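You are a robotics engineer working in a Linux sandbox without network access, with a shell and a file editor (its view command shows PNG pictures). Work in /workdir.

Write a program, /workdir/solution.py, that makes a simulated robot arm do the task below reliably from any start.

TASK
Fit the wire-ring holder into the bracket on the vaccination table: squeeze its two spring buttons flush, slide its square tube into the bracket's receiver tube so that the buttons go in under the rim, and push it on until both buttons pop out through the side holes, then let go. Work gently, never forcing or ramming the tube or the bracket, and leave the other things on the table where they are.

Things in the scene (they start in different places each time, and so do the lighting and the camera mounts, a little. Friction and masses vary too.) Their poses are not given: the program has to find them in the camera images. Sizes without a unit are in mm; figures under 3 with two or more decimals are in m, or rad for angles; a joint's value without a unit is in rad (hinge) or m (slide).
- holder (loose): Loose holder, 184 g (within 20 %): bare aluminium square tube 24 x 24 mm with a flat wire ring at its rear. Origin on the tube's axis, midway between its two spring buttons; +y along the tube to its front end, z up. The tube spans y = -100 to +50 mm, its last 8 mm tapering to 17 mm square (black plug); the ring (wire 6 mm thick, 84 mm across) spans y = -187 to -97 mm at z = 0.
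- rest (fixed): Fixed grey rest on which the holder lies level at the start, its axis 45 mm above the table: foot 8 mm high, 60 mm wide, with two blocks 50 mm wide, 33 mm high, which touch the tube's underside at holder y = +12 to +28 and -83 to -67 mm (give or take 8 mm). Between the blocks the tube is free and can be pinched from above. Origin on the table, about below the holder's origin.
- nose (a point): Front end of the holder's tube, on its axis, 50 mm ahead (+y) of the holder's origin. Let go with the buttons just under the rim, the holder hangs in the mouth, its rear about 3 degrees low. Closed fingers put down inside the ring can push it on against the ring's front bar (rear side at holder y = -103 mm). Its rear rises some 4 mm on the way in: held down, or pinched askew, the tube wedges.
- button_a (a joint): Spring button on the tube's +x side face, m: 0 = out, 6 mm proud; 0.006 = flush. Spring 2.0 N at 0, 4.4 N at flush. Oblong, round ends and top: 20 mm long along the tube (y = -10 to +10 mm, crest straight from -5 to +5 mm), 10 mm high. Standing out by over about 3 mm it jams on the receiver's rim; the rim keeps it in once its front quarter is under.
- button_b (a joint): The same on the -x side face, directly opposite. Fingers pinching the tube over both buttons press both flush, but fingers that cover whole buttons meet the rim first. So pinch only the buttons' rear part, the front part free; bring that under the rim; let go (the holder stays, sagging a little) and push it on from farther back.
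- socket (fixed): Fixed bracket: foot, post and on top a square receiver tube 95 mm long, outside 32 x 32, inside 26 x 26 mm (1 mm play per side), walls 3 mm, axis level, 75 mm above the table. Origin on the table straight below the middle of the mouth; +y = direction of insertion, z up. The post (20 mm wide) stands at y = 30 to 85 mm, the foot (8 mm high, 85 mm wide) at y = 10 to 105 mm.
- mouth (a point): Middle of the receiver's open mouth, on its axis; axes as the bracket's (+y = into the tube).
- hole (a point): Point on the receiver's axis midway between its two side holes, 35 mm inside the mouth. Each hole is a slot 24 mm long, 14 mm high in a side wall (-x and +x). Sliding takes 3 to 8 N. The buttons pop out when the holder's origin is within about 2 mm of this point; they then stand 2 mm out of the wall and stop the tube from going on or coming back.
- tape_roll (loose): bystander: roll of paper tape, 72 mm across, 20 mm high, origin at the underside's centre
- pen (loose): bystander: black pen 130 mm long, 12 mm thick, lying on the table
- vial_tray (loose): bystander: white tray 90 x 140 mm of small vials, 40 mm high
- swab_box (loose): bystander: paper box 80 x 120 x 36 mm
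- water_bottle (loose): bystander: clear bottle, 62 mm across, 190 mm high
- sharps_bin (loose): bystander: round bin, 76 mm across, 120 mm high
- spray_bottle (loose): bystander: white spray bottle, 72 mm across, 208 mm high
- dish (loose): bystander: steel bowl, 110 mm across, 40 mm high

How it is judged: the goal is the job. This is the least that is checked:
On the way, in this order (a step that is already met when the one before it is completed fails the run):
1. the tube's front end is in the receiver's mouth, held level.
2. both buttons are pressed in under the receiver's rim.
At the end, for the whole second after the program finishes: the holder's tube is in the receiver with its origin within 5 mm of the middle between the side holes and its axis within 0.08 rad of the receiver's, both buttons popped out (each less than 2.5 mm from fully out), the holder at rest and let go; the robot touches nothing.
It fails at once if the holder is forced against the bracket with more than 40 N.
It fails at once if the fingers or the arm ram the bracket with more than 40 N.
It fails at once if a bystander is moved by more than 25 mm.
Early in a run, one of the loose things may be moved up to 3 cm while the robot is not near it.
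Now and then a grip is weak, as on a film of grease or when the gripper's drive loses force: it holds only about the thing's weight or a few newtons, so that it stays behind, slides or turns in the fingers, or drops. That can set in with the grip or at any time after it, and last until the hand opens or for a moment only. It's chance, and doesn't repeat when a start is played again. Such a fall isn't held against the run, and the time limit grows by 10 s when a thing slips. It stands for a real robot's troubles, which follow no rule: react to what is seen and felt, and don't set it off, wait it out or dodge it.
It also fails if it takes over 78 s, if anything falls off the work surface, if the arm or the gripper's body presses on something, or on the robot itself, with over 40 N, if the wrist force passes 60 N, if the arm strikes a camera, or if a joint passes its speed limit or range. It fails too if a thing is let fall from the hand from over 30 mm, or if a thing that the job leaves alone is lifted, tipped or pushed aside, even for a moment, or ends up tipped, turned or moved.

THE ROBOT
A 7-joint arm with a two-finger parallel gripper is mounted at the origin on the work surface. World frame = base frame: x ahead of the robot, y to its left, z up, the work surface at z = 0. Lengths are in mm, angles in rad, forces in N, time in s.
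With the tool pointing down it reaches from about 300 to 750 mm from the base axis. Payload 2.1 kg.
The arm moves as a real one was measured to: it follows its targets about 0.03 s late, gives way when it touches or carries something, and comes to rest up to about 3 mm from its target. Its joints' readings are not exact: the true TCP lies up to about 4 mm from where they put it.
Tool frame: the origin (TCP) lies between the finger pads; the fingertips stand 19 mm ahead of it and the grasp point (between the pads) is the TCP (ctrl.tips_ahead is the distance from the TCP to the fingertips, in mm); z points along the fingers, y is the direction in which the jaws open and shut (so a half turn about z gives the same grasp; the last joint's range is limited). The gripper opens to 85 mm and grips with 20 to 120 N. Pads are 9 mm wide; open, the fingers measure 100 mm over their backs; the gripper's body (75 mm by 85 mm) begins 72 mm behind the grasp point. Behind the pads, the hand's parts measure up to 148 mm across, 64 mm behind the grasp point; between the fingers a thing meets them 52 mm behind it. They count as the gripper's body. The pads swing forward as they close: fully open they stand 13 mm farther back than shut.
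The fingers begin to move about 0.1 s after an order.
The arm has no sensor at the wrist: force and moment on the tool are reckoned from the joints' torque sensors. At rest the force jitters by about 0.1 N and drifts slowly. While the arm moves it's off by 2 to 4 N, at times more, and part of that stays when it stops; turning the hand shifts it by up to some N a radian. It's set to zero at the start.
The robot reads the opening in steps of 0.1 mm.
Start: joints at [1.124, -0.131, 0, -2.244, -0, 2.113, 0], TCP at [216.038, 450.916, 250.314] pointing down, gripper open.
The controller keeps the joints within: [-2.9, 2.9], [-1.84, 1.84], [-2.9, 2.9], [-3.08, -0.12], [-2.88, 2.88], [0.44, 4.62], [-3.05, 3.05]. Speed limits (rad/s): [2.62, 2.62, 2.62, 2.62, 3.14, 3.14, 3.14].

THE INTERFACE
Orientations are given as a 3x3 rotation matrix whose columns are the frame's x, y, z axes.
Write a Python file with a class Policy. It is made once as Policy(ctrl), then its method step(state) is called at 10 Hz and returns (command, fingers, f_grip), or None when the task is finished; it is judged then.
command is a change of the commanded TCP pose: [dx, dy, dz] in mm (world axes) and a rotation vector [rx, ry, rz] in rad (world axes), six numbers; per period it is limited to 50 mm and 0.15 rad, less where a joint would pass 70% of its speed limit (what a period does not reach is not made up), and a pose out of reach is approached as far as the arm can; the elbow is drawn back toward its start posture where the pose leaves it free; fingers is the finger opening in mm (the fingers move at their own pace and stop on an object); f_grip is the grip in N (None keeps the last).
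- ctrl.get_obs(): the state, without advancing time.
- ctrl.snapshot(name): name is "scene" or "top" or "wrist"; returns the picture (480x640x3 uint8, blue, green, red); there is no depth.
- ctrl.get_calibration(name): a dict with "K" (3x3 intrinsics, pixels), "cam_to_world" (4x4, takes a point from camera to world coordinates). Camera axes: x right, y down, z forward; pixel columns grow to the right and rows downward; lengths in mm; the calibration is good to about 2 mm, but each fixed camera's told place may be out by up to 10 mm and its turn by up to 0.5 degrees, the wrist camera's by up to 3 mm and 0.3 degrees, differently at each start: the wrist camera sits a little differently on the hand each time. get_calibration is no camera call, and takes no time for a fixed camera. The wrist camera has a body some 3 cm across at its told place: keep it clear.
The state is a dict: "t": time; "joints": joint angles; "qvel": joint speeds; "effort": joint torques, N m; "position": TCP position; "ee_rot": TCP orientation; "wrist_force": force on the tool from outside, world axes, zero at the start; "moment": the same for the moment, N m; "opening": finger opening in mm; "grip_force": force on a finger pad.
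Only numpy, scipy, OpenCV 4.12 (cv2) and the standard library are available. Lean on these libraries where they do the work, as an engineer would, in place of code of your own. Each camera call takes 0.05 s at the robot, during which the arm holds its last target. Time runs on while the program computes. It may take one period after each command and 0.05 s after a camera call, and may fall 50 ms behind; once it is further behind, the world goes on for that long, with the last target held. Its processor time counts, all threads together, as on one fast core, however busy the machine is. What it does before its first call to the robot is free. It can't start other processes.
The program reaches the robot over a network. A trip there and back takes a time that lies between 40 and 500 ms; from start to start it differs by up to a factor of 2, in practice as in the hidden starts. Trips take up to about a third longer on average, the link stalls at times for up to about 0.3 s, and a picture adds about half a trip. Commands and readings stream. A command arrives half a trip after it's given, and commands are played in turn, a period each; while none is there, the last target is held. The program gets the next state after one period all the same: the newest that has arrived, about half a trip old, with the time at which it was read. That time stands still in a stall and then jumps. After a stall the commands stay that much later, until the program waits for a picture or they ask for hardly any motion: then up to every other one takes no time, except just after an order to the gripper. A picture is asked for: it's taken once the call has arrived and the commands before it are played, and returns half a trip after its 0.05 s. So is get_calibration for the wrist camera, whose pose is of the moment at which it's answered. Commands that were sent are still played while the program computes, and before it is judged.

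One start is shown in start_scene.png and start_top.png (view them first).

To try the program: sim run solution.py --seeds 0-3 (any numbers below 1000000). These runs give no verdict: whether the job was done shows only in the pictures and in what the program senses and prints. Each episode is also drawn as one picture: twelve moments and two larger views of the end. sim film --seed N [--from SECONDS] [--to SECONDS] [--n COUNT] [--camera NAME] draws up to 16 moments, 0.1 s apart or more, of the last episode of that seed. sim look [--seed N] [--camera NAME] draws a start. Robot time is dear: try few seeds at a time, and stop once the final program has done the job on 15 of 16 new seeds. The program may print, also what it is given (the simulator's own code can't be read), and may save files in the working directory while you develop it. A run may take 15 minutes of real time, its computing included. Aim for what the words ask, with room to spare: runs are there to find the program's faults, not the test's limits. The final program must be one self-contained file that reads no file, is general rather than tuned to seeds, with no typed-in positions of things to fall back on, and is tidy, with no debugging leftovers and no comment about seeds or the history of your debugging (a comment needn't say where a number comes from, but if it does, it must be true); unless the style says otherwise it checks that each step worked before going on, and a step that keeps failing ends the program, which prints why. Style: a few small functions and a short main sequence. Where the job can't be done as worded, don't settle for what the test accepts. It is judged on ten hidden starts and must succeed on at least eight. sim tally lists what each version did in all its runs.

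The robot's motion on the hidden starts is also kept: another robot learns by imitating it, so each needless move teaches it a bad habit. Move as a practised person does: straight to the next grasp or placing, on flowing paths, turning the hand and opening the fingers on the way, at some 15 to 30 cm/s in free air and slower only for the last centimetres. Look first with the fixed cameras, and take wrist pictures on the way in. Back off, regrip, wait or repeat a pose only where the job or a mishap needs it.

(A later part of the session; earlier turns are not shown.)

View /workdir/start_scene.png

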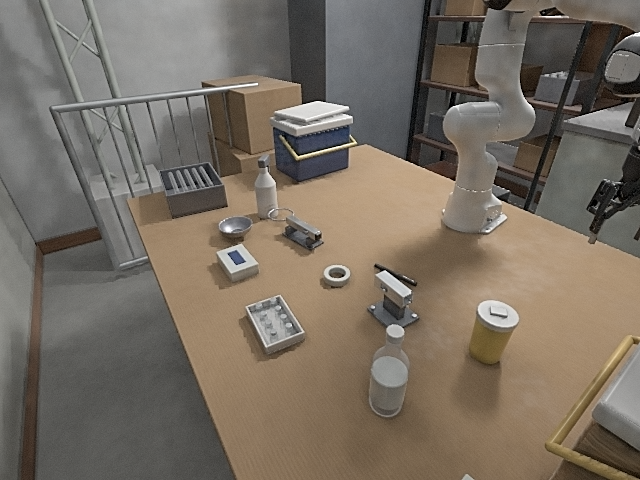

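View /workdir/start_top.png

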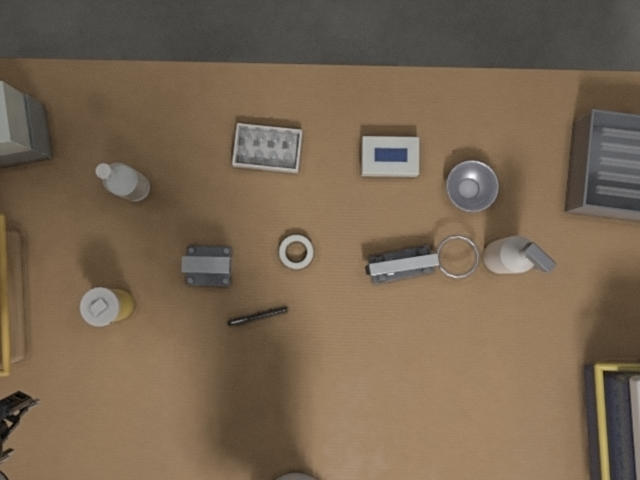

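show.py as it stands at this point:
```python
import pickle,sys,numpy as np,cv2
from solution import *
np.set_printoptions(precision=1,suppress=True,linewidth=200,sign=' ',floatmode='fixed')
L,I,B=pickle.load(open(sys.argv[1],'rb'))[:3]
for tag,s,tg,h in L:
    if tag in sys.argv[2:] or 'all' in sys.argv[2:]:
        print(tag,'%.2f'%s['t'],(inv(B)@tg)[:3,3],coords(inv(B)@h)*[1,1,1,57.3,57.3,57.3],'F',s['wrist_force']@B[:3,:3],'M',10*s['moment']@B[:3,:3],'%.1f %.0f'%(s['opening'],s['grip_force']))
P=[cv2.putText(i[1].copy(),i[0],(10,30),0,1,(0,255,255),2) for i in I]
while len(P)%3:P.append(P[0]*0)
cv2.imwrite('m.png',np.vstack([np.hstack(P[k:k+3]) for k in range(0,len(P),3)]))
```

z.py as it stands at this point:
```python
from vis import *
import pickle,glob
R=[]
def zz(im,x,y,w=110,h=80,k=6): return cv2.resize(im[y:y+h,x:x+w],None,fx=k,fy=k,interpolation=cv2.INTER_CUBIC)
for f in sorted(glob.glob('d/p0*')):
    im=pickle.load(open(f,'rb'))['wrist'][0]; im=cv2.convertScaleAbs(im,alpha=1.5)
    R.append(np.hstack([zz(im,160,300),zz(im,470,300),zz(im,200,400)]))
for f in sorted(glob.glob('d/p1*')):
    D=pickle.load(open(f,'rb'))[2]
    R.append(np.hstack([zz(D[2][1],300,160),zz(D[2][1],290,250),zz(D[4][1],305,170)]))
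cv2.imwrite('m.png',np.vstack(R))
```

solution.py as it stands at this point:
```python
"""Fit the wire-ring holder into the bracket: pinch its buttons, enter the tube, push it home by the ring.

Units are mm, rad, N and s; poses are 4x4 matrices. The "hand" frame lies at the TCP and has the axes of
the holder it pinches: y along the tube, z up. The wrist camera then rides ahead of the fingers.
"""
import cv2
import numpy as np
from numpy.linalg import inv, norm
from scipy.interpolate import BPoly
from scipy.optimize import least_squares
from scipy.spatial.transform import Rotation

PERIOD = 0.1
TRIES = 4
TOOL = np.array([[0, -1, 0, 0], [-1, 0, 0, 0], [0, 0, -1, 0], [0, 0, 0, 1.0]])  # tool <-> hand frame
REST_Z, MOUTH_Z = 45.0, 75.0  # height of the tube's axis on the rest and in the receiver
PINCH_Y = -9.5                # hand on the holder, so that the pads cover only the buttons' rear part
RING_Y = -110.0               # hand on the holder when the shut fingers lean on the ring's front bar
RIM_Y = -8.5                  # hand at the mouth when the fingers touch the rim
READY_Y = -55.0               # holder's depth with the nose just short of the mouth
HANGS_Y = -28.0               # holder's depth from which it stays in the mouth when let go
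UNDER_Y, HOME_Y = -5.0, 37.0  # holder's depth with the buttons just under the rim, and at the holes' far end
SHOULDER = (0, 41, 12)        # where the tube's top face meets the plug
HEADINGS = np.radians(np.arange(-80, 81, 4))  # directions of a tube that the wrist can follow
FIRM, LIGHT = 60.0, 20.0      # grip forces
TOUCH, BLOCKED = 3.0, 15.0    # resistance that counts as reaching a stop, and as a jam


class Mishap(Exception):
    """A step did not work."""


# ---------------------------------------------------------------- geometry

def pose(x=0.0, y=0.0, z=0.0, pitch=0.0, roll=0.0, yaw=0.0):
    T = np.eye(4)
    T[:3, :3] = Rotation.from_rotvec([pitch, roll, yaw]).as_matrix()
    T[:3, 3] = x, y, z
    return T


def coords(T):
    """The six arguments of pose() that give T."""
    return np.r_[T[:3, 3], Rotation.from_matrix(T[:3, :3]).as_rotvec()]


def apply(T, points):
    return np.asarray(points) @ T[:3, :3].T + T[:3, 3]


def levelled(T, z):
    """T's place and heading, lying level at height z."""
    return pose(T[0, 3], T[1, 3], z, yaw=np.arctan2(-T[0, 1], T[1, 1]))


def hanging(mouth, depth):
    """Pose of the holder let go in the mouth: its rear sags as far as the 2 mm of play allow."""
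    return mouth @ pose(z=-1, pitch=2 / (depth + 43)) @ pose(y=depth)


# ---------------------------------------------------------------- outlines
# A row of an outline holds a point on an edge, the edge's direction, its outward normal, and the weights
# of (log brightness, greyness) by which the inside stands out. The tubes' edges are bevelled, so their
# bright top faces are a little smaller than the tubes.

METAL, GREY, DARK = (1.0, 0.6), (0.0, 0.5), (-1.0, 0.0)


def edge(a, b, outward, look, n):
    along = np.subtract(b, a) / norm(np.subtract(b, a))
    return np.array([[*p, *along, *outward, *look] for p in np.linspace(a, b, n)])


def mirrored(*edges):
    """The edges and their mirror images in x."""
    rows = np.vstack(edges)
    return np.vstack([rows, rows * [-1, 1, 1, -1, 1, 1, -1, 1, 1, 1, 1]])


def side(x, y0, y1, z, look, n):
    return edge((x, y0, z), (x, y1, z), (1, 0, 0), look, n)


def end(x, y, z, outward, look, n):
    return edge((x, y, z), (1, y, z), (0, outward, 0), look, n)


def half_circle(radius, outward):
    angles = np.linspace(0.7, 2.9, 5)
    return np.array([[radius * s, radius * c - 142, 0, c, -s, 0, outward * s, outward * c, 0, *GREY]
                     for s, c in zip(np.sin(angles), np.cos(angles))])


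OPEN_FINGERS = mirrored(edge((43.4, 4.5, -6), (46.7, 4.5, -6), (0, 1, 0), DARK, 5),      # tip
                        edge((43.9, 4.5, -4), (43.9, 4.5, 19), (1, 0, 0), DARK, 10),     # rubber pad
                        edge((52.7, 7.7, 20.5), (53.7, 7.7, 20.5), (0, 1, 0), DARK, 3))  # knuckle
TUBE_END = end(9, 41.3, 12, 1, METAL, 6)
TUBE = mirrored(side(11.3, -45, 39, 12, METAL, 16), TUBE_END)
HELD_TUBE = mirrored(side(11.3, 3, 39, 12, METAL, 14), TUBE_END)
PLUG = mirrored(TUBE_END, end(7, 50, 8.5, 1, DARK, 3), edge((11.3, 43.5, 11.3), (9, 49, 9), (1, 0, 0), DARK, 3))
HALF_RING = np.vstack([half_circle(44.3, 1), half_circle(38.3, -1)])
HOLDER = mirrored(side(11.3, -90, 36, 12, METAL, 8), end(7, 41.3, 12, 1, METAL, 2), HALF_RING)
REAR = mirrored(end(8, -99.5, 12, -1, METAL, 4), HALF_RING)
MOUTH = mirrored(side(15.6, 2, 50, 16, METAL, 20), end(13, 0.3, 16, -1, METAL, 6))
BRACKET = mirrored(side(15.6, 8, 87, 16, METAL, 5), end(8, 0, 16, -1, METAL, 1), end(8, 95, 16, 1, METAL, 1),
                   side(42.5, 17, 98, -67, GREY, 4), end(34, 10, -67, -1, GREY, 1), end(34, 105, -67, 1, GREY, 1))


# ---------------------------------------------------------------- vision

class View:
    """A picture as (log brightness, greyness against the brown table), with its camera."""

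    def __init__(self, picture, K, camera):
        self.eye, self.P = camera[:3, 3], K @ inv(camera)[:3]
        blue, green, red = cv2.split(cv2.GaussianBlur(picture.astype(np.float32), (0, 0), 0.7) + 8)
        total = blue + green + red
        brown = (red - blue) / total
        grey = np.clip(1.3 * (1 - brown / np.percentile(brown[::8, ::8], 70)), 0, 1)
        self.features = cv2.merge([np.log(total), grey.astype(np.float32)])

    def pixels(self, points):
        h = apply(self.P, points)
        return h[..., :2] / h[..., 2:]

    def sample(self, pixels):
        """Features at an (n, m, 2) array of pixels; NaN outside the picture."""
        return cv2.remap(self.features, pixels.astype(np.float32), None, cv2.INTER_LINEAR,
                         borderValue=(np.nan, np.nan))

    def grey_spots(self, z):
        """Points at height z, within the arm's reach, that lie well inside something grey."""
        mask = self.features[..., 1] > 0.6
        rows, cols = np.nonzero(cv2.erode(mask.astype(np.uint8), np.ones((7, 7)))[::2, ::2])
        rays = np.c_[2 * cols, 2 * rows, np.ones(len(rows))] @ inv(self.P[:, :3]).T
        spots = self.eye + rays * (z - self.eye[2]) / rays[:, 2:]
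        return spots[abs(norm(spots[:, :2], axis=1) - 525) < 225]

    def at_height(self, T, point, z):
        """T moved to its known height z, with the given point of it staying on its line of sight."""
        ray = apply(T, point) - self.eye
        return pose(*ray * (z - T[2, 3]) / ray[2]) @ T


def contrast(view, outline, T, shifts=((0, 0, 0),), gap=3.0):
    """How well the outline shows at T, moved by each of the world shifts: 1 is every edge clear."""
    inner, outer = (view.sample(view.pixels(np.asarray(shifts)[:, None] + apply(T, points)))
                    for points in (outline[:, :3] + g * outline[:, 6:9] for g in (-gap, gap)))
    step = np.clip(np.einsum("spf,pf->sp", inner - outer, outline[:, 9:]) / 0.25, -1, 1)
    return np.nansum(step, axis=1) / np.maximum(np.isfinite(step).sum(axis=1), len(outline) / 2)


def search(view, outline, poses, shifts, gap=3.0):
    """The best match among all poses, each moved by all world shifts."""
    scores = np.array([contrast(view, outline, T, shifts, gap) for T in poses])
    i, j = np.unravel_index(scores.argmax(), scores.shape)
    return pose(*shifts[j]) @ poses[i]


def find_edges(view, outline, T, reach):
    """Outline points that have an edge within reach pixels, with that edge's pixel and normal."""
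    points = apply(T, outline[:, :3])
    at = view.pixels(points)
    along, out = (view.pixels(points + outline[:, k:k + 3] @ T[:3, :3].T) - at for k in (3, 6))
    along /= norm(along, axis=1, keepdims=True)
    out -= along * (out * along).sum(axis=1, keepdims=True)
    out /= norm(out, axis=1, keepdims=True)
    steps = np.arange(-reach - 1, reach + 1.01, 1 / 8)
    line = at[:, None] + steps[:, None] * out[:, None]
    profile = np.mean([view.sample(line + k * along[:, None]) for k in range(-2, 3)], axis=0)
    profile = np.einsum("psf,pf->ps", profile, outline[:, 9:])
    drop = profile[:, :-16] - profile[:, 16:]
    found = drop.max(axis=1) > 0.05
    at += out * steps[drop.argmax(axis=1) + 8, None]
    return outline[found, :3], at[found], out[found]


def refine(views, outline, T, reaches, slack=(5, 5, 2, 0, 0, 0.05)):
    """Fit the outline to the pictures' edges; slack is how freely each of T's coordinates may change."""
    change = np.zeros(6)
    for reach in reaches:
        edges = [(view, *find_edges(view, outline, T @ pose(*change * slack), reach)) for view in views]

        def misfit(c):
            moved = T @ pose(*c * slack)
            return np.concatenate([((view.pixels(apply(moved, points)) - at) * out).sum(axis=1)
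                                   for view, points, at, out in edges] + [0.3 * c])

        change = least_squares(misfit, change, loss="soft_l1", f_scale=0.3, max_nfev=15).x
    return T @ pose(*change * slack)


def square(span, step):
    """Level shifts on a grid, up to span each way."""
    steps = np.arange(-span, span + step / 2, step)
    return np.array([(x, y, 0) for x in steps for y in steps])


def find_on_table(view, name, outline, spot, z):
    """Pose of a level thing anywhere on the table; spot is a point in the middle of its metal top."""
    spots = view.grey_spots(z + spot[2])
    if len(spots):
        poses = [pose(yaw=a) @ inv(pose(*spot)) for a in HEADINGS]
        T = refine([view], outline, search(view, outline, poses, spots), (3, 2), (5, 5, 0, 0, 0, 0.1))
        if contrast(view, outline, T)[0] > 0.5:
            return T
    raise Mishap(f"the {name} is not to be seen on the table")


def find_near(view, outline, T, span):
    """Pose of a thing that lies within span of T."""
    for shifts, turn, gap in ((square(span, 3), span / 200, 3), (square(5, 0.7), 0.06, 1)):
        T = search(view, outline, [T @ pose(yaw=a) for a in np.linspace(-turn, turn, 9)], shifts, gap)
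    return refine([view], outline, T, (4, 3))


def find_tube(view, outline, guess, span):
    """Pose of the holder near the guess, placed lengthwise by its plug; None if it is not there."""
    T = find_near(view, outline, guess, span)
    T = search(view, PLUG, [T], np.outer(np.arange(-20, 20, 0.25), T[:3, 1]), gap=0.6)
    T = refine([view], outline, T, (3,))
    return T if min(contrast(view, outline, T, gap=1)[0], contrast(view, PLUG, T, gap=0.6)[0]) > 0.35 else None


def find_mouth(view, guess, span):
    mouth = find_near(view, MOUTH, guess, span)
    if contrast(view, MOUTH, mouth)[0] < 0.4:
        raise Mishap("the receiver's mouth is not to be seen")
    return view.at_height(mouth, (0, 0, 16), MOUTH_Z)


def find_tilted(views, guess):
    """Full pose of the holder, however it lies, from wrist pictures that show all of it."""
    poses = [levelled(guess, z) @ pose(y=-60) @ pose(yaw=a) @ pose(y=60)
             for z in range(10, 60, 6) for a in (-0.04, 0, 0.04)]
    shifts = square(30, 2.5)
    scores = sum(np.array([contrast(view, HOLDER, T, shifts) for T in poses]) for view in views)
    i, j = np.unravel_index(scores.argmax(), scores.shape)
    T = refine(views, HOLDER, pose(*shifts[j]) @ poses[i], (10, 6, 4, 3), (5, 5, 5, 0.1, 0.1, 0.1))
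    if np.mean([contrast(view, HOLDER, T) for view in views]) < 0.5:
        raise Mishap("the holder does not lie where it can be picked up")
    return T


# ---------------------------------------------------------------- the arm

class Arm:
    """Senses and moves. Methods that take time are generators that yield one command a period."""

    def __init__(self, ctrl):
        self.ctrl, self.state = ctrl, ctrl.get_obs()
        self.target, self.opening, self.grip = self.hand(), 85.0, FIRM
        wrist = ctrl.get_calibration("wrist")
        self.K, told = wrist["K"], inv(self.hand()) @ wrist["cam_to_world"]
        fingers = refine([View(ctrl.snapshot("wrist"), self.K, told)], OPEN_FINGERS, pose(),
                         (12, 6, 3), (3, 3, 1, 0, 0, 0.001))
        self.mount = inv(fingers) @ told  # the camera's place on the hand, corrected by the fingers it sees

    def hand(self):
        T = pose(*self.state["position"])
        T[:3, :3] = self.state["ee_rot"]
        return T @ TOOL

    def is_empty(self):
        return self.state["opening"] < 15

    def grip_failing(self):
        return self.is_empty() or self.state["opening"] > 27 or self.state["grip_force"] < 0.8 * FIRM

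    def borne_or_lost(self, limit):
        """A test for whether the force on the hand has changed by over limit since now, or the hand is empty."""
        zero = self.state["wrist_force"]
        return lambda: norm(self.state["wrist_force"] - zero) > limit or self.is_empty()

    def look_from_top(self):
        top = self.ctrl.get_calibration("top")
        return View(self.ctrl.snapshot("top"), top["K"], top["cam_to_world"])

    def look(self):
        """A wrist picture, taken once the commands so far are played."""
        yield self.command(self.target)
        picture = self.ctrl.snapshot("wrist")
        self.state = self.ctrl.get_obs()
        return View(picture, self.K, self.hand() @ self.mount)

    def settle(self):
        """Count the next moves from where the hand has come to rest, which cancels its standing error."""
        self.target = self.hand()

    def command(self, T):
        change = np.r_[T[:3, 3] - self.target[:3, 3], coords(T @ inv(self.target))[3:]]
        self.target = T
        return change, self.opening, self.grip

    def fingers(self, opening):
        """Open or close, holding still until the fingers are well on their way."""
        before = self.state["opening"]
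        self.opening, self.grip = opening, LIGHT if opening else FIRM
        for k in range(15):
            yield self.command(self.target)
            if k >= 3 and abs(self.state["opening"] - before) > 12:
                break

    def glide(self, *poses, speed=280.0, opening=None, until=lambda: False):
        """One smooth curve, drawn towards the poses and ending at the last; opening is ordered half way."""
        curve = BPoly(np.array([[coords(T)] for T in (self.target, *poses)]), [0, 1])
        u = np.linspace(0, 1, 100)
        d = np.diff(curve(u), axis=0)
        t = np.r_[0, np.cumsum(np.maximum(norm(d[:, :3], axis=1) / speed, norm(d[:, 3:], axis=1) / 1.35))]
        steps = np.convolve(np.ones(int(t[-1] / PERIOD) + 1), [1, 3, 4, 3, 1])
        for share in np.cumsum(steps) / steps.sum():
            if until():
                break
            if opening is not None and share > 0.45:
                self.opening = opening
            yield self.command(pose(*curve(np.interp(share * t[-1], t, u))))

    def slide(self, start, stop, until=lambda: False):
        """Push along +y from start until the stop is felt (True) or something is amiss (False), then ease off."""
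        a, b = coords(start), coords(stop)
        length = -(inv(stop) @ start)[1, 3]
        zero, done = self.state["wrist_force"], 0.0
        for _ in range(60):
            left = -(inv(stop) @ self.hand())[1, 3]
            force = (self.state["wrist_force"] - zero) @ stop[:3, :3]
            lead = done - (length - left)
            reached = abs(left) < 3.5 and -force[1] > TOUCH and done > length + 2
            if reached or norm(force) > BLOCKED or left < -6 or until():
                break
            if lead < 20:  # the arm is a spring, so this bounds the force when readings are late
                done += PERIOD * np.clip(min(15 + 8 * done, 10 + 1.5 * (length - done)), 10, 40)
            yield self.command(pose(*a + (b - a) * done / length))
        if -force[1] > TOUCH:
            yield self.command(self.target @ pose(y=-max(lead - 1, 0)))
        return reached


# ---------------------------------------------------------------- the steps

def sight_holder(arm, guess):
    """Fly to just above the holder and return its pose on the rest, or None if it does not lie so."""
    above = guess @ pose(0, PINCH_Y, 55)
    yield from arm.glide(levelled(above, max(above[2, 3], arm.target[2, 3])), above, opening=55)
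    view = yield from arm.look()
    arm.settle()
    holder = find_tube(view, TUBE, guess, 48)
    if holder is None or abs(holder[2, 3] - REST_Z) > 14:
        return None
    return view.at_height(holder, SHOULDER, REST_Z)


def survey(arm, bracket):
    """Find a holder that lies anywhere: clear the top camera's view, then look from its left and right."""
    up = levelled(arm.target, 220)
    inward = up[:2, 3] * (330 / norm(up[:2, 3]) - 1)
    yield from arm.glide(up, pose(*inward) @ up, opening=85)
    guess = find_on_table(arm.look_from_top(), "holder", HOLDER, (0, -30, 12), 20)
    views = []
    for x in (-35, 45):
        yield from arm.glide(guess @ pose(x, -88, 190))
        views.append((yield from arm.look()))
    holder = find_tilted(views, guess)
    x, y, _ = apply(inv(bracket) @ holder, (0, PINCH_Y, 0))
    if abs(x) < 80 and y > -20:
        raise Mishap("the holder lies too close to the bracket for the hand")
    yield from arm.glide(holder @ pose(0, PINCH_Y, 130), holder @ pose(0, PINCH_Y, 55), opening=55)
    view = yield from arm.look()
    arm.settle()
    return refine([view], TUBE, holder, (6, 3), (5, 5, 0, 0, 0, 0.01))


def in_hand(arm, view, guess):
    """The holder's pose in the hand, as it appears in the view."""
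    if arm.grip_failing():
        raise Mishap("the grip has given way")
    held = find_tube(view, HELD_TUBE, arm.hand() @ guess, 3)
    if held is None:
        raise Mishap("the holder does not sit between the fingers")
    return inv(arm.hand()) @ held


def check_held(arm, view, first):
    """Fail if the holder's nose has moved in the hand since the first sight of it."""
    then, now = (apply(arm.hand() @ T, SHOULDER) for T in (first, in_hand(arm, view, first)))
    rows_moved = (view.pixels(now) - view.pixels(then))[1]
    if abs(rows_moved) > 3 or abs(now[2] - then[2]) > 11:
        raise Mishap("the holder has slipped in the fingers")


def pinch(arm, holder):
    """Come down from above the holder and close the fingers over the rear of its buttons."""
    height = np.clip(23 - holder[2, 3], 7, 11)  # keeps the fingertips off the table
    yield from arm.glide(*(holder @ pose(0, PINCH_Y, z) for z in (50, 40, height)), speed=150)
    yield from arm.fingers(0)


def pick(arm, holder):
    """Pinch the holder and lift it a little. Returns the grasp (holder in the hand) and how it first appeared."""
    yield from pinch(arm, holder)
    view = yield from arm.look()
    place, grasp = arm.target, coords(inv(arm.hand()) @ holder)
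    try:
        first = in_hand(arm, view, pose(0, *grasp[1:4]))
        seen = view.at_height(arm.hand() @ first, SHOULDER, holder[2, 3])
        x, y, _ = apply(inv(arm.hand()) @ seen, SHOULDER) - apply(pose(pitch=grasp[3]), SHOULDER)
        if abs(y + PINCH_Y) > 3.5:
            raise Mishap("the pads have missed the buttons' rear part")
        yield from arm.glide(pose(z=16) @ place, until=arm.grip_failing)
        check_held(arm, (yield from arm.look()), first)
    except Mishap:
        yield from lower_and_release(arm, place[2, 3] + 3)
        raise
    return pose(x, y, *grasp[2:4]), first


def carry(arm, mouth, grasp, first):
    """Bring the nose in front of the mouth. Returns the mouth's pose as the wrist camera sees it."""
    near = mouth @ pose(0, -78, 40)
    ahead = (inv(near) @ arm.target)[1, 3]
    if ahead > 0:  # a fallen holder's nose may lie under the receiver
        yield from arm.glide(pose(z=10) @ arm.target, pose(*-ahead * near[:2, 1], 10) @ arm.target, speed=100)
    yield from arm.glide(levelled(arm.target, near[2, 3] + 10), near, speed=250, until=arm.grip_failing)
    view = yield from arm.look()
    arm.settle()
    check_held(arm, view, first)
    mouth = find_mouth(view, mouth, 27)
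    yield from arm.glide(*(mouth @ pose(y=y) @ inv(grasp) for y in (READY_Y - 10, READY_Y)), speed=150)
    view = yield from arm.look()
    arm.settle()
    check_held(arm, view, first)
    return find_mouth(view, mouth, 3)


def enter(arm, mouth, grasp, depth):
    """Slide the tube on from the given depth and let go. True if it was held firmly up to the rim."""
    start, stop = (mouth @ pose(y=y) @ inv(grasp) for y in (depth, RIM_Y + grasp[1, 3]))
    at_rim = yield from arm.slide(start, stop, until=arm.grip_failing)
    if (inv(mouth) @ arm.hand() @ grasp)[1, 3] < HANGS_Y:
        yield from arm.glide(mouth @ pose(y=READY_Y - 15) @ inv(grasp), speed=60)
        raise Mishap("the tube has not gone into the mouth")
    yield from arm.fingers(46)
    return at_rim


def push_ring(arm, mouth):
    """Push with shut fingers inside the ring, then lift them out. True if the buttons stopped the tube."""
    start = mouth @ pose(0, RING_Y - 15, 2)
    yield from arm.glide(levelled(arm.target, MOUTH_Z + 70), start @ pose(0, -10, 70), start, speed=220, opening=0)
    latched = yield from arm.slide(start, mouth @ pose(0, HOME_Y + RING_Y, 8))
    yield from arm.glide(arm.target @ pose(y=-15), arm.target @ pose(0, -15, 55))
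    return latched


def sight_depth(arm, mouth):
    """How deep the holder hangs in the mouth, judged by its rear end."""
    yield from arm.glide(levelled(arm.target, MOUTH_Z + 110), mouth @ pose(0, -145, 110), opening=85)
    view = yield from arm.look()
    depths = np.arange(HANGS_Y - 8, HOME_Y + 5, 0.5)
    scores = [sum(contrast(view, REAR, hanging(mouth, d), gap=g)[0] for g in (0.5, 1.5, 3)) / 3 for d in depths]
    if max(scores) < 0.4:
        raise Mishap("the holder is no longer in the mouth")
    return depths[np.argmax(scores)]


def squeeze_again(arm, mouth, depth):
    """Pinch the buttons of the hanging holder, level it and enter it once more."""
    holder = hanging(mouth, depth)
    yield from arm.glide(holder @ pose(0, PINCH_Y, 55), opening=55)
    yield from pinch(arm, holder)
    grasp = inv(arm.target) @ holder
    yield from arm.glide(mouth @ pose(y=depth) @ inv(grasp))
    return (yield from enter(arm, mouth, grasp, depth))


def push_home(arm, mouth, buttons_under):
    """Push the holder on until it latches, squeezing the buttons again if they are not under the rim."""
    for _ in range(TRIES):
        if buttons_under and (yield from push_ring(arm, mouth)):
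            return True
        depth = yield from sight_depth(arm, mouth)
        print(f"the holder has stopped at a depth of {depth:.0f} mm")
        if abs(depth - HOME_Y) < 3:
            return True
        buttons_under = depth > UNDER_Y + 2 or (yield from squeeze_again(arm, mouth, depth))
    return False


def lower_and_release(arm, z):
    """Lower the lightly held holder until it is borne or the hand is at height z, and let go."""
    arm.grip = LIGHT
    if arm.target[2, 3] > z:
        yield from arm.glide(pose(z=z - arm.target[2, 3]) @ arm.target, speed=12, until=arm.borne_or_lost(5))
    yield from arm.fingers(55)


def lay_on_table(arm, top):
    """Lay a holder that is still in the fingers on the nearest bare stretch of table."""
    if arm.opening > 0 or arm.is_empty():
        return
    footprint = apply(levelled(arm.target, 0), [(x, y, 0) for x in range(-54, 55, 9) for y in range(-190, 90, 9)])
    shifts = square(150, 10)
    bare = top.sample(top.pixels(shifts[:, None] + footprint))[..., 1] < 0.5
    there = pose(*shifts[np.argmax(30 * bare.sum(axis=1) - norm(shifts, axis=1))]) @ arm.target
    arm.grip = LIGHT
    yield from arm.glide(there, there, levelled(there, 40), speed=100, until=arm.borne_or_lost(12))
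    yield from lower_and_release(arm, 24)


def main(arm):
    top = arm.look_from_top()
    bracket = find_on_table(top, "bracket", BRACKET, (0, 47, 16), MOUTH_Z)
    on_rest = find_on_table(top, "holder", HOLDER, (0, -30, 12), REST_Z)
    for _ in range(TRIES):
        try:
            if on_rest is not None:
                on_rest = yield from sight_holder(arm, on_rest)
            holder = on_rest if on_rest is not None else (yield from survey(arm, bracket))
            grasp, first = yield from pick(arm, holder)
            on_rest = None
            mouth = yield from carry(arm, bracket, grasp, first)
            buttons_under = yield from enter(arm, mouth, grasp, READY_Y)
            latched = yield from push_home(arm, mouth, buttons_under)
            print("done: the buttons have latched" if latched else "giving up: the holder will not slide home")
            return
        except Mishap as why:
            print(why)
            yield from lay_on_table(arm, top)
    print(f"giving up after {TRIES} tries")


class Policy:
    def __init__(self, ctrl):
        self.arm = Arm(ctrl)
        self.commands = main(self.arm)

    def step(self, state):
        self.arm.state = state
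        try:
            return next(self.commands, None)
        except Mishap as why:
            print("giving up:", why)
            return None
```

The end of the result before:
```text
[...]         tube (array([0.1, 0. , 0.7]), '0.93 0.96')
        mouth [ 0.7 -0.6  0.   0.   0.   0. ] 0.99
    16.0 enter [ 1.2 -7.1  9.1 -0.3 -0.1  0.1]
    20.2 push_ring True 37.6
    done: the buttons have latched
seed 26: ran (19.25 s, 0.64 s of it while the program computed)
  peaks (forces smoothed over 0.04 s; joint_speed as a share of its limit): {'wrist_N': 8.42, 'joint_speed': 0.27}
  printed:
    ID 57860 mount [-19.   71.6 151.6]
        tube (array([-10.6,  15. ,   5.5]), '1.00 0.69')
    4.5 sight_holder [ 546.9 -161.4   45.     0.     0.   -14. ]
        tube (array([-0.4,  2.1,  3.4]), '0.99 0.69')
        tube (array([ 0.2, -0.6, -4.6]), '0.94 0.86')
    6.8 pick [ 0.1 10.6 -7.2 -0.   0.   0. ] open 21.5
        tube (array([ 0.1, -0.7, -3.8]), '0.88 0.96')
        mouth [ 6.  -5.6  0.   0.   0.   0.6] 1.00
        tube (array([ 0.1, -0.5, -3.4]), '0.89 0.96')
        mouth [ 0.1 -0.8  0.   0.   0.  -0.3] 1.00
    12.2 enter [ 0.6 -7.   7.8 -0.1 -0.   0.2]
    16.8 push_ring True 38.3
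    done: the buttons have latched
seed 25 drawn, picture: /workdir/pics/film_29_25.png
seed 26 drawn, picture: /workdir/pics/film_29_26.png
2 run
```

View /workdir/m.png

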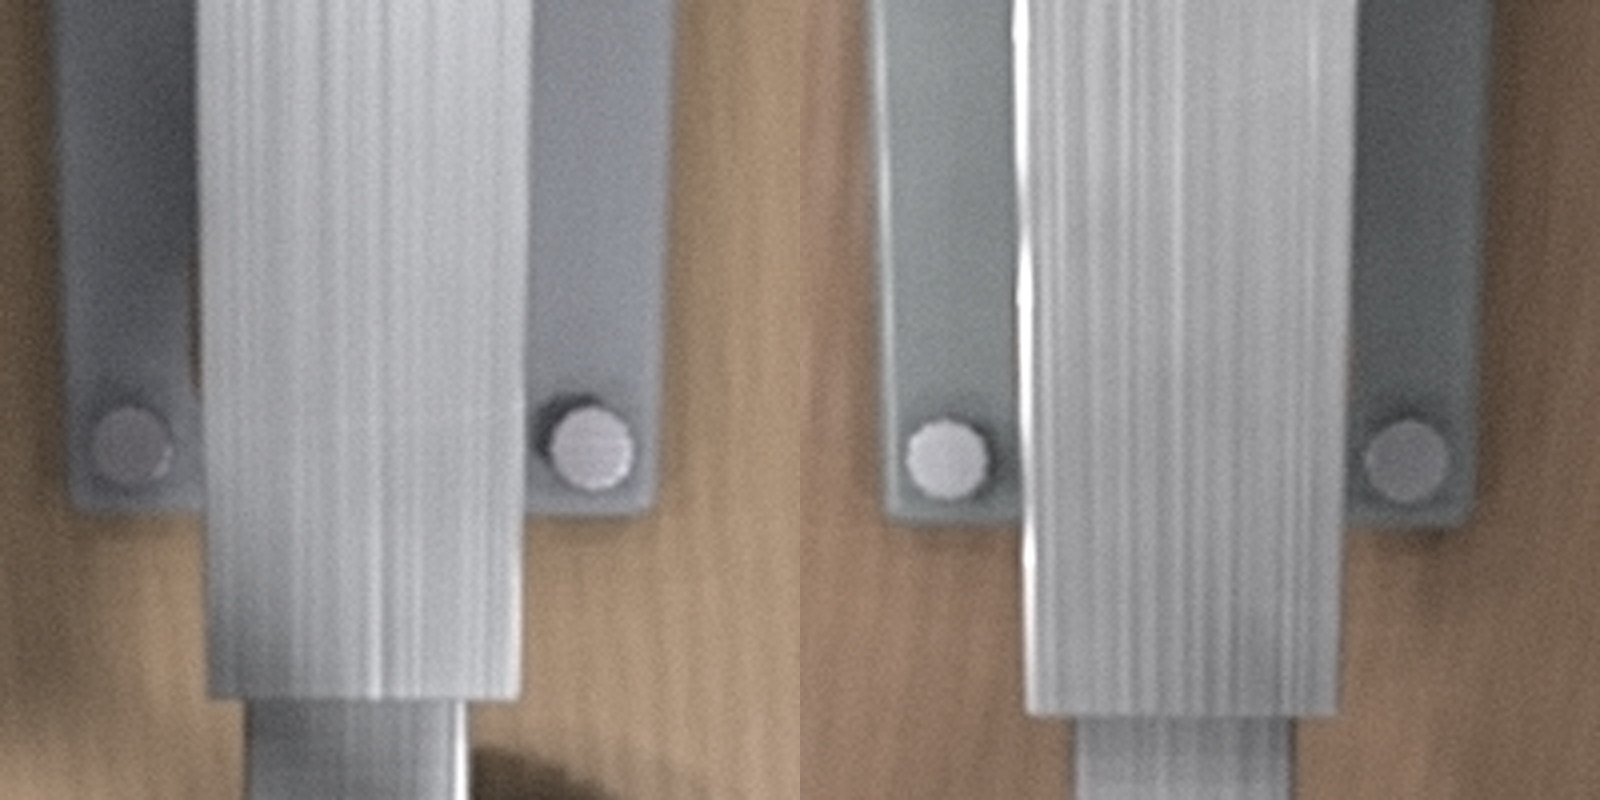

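```bash
cd /workdir; python3 show.py d/e_82604.pkl enter lay_on_table | cut -c1-140 | awk 'NR%2'; cat > z.py <<'E'
from solution import *
import pickle
R=[]
for f,ks in ((82604,(7,10,11)),(1848,(5,6,7)),(57860,(3,4,5))):
    L,I,B=pickle.load(open(f'd/e_{f}.pkl','rb'));R.append(np.hstack([cv2.resize(I[k][1][110:350,190:510],None,fx=2,fy=2) for k in ks]))
cv2.imwrite('m.png',np.vstack(R))
E
python3 z.py
```

View /workdir/m.png

```text
enter 9.36 [  0.4 -62.8   7.7] [  1.7 -63.4   7.4   0.0  -0.1   0.1] F [ 3.0  1.0 -1.8] M [ 1.3 -2.1 -4.4] 21.4 61
enter 9.76 [  0.4 -56.1   7.7] [  1.1 -62.9   7.2   0.0  -0.0   0.2] F [ 2.8  0.5 -1.8] M [ 0.5 -1.9 -4.1] 21.4 61
enter 9.96 [  0.4 -52.5   7.7] [  0.2 -57.4   7.2  -0.0   0.0   0.2] F [ 3.7 -0.0 -1.2] M [ 0.1 -2.4 -5.4] 29.0 3
enter 10.15 [  0.4 -58.0   7.7] [  0.1 -54.7   7.5  -0.1   0.0   0.1] F [ 3.8 -2.5 -1.3] M [-6.0 -2.6 -5.4] 29.0 3
enter 10.36 [  0.4 -68.4   7.7] [  0.2 -56.2   7.5  -0.2   0.0   0.0] F [ 2.8  1.2 -1.0] M [ 2.4 -1.9 -4.2] 29.0 3
enter 10.56 [  0.4 -77.0   7.7] [  1.3 -66.8   7.5  -0.3   0.0  -0.0] F [ 3.1  1.0 -0.6] M [ 2.4 -2.3 -4.3] 29.0 3
enter 10.76 [  0.4 -79.3   7.7] [  1.8 -72.7   8.9  -0.1  -0.1   0.0] F [ 4.2  5.4  0.9] M [13.9 -3.8 -5.2] 29.0 3
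lay_on_table 10.96 [ -3.5 -78.8   7.7] [  1.5 -76.0   8.9  -0.1  -0.1   0.0] F [ 5.1  2.2 -0.7] M [ 3.8 -3.3 -6.8] 29.0 2
lay_on_table 11.15 [-18.1 -77.2   7.7] [ -0.7 -79.9   7.9  -0.1   0.1  -0.0] F [ 4.7  0.9  1.4] M [ 2.8 -3.3 -5.9] 29.0 0
lay_on_table 11.35 [-36.7 -75.1   7.6] [-12.8 -78.5   8.4  -0.2   0.3   0.2] F [ 4.3 -0.3  0.3] M [ 0.6 -2.9 -5.8] 29.0 0
lay_on_table 11.55 [-55.2 -72.9   6.9] [-31.9 -76.3   8.4  -0.2   0.3   0.2] F [ 3.7  0.3 -0.7] M [-0.6 -2.2 -5.3] 29.0 0
lay_on_table 11.76 [-73.5 -70.9   4.2] [-51.1 -74.3   7.8  -0.2   0.3   0.2] F [ 4.1  0.7 -0.3] M [ 0.2 -2.3 -5.9] 29.0 0
lay_on_table 11.95 [-87.2 -69.3  -7.2] [-68.9 -72.4   6.1  -0.3   0.3   0.2] F [ 4.2  0.2  0.3] M [ 0.7 -2.6 -6.3] 29.0 0
lay_on_table 12.14 [-89.5 -69.0 -24.9] [-85.0 -70.6  -1.0  -0.3   0.3   0.2] F [ 3.1  0.1 -0.1] M [-0.1 -1.8 -5.0] 29.0 0
lay_on_table 12.36 [-89.6 -69.0 -34.2] [-90.9 -69.8 -19.9  -0.2   0.2   0.2] F [ 3.1 -0.2 -0.1] M [ 0.3 -2.3 -4.4] 29.0 0
lay_on_table 37.91 [ -4.4 -55.0 -52.1] [ -4.8 -55.0 -51.8   0.3   1.7   0.2] F [ 4.1  0.0  0.1] M [ 0.0 -2.8 -6.0] 48.3 0
```

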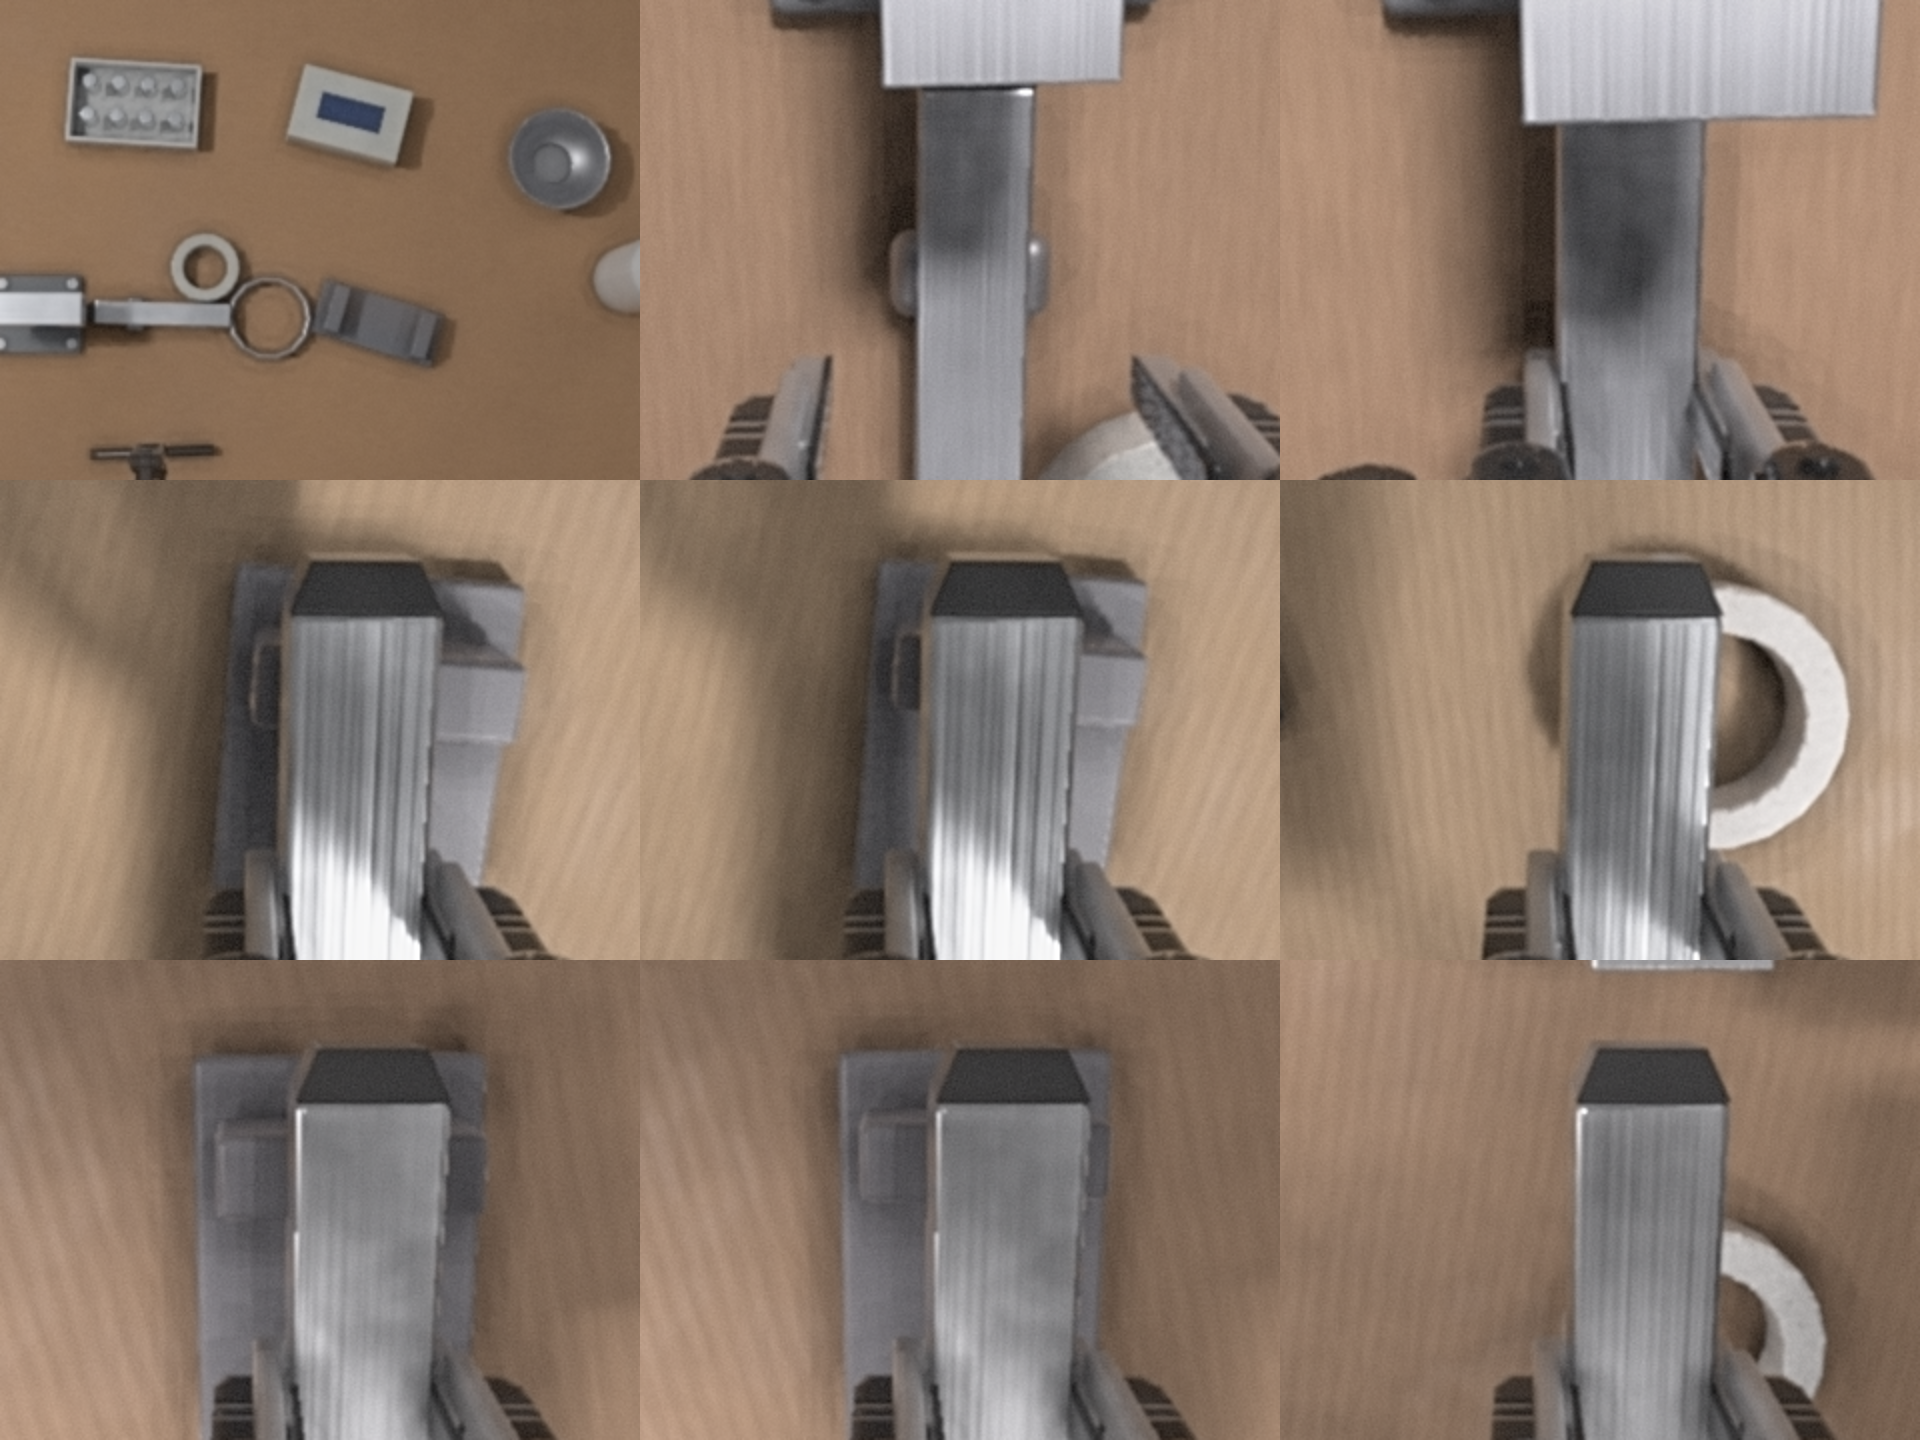

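```bash
cd /workdir; python3 - <<'E'
s=open('solution.py').read()
def rep(a,b):
    global s
    assert a in s,a
    s=s.replace(a,b)
def cut(a,b,new):
    global s
    i=s.index(a);j=s.index(b,i);s=s[:i]+new+s[j:]
cut('    def fingers','    def glide','''    def close(self):
        """Close the fingers and hold still until they are felt to grip, or have shut without doing so."""
        self.opening, self.grip = 0, FIRM
        for _ in range(20):
            before = self.state
            yield self.command(self.target)
            if not self.grip_failing() or (before["opening"] < 25 and self.state["t"] > before["t"] + PERIOD / 2):
                break

    def release(self):
        self.opening, self.grip = 48, LIGHT
        for _ in range(3):
            yield self.command(self.target)

''')
rep('arm.fingers(0)','arm.close()');rep('arm.fingers(46)','arm.release()');rep('arm.fingers(55)','arm.release()')
cut('HELD_TUBE =','PLUG =','')
rep('''    return refine([view], TUBE, holder, (6, 3), (5, 5, 0, 0, 0, 0.01))''','''    seen = find_tube(view, holder, 6)
    return holder if seen is None else view.at_height(seen, SHOULDER, holder[2, 3])''')
rep('find_tube(view, TUBE, guess, 48)','find_tube(view, guess, 48)')
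rep('REST_Z) > 14','REST_Z) > 16')
cut('def find_tube','def find_mouth','''def fit_plug(view, T):
    """The holder's pose T, moved lengthwise to where its plug is seen; None if there is no plug."""
    T = search(view, PLUG, [T], np.outer(np.arange(-20, 20, 0.25), T[:3, 1]), gap=0.6)
    if contrast(view, PLUG, T, gap=0.6)[0] < 0.3:
        return None
    return refine([view], mirrored(TUBE_END), T, (3,), (0, 5, 0, 0, 0, 0))


def find_tube(view, guess, span):
    """Pose of the holder within span of the guess; None if it is not there."""
    T = fit_plug(view, find_near(view, TUBE, guess, span))
    if T is None or contrast(view, TUBE, T, gap=1)[0] < 0.35:
        return None
    return refine([view], TUBE, T, (3,))


''')
cut('def in_hand','def pinch','''def check_grasp(arm, view, grasp, tolerance):
    """The grasp (holder in the hand) as seen. Sliding or tipping in the fingers shifts the plug in the picture."""
    if arm.grip_failing():
        raise Mishap("the grip has given way")
    seen = fit_plug(view, arm.hand() @ grasp)
    if seen is None or abs((inv(arm.hand() @ grasp) @ seen)[1, 3]) > tolerance:
        raise Mishap("the holder has slipped in the fingers")
    return inv(arm.hand()) @ seen


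''')
cut('def pick(','def enter(','''def pick(arm, holder, bracket):
    """Pinch the holder and lift it clear. Returns the grasp."""
    yield from pinch(arm, holder)
    z = arm.target[2, 3]
    grasp = pose(0, *coords(inv(arm.hand()) @ holder)[1:4])  # the pads centre and square the tube
    back = max((inv(bracket) @ arm.target)[1, 3] - NEAR_Y, 0)  # a fallen holder may lie under the receiver
    up = pose(z=20) @ arm.target
    yield from arm.glide(up, up, pose(*-back * bracket[:2, 1]) @ up, until=arm.grip_failing)
    try:
        return check_grasp(arm, (yield from arm.look()), grasp, 2.5)
    except Mishap:
        yield from lower_and_release(arm, z + 3)
        raise


def carry(arm, bracket, grasp):
    """Bring the nose in front of the mouth. Returns the mouth's pose as the wrist camera sees it."""
    near = bracket @ pose(0, NEAR_Y, 40)
    yield from arm.glide(levelled(arm.target, near[2, 3] + 10), near, speed=250, until=arm.grip_failing)
    view = yield from arm.look()
    check_grasp(arm, view, grasp, 1.0)
    mouth = find_mouth(view, bracket, 27)
    yield from arm.glide(*(mouth @ pose(y=y) @ inv(grasp) for y in (READY_Y - 10, READY_Y)), speed=150)
    view = yield from arm.look()
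    check_grasp(arm, view, grasp, 1.0)
    return find_mouth(view, mouth, 3)


''')
rep('READY_Y = -55',"NEAR_Y = -78.0                # hand before the mouth for the first close look at it\nREADY_Y = -55")
rep('grasp, first = yield from pick(arm, holder)','grasp = yield from pick(arm, holder, bracket)')
rep('carry(arm, bracket, grasp, first)','carry(arm, bracket, grasp)')
rep('    arm.settle()\n','')
cut('    def settle','    def command','')
rep('''        self.state = self.ctrl.get_obs()
        return View''','''        self.state = self.ctrl.get_obs()
        self.target = self.hand()  # counting the next move from here cancels the arm's standing error
        return View''')
open('solution.py','w').write(s)
t=open('tail.py').read()
i=t.index('def find_tube');j=t.index('_fm=')
t=t[:i]+'''def find_tube(v,g,s):
    T=_ft(v,g,s)
    print('    tube',None if T is None else (apply(inv(g)@T,SHOULDER)-SHOULDER,'%.2f %.2f'%(contrast(v,TUBE,T,gap=1)[0],contrast(v,PLUG,T,gap=.6)[0])));return T
_cg=check_grasp
def check_grasp(a,v,g,t):
    T=fit_plug(v,a.hand()@g);print('    held',None if T is None else '%.2f c %.2f'%((inv(a.hand()@g)@T)[1,3],contrast(v,PLUG,T,gap=.6)[0]),'F %.0f'%a.state['grip_force']);return _cg(a,v,g,t)
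'''+t[j:]
open('tail.py','w').write(t)
E
cat > t6.py <<'E'
from solution import *
import pickle,glob
for f in glob.glob('d/e_*.pkl'):
    L,I,B=pickle.load(open(f,'rb'));o=[]
    for tag,im,K,cam,h in I:
        if tag in('pick','carry'):
            v=View(im,K,cam);g=h@pose(0,9.5,-7.7);T=fit_plug(v,g)
            o.append('None' if T is None else '%.2f(%.2f)'%((inv(g)@T)[1,3],contrast(v,PLUG,T,np.outer(np.arange(-1,1,.25),T[:3,1]),gap=.6).max()))
    print(f,*o)
E
python3 t6.py
```

```text
d/e_8806.pkl 0.03(0.99) -0.03(1.00) -0.16(1.00) -0.05(1.00)
d/e_76642.pkl -0.87(0.96) -0.94(1.00) -0.92(1.00) -0.92(1.00)
d/e_81610.pkl 0.20(0.97) 0.17(1.00) -3.21(0.58) 0.47(0.72) 0.46(0.77) 0.44(0.87) 0.44(0.87)
d/e_1848.pkl -0.42(1.00) 0.51(1.00) 0.50(1.00) 0.45(1.00) 0.47(1.00)
d/e_68838.pkl -0.69(0.95) -0.75(0.97) 0.75(0.96) 0.74(1.00) -1.98(0.36) 0.74(0.91) 0.67(0.92) 0.70(0.95) 0.68(0.93)
d/e_82604.pkl -0.26(1.00) -0.30(1.00) -0.30(0.99) -0.31(0.97) None -8.75(0.33) -9.25(0.33)
d/e_82676.pkl 0.19(1.00) 0.18(1.00) 0.15(1.00) 0.10(1.00)
d/e_58507.pkl -0.50(1.00) -0.50(1.00) -0.74(1.00) -0.74(1.00)
d/e_53343.pkl -1.09(0.95) -1.09(0.95) -1.11(0.85) -1.11(0.81)
d/e_22613.pkl -0.00(1.00) -0.09(1.00) -0.23(1.00) -0.26(1.00)
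d/e_37913.pkl 0.10(0.99) 0.07(0.99) -3.37(0.47) 0.98(0.67) 0.97(0.68) 0.98(0.69) 0.98(0.68)
d/e_45961.pkl -0.26(1.00) -2.95(1.00) 0.93(1.00) 0.89(1.00) 0.58(1.00) 0.60(1.00)
d/e_54739.pkl -0.19(1.00) -0.18(1.00) -0.22(1.00) -0.80(0.89)
d/e_57860.pkl 1.07(1.00) 1.07(1.00) 0.84(1.00) 1.02(1.00)
d/e_32103.pkl 0.32(1.00) 0.33(1.00) 0.28(1.00) 0.28(1.00)
d/e_86103.pkl -0.41(0.97) 1.42(0.43) 0.45(0.98) 0.25(0.99) 0.21(0.99) 0.21(0.95)
d/e_15713.pkl -0.30(0.85) -0.33(0.86) -0.31(0.74) -0.34(0.74)
```

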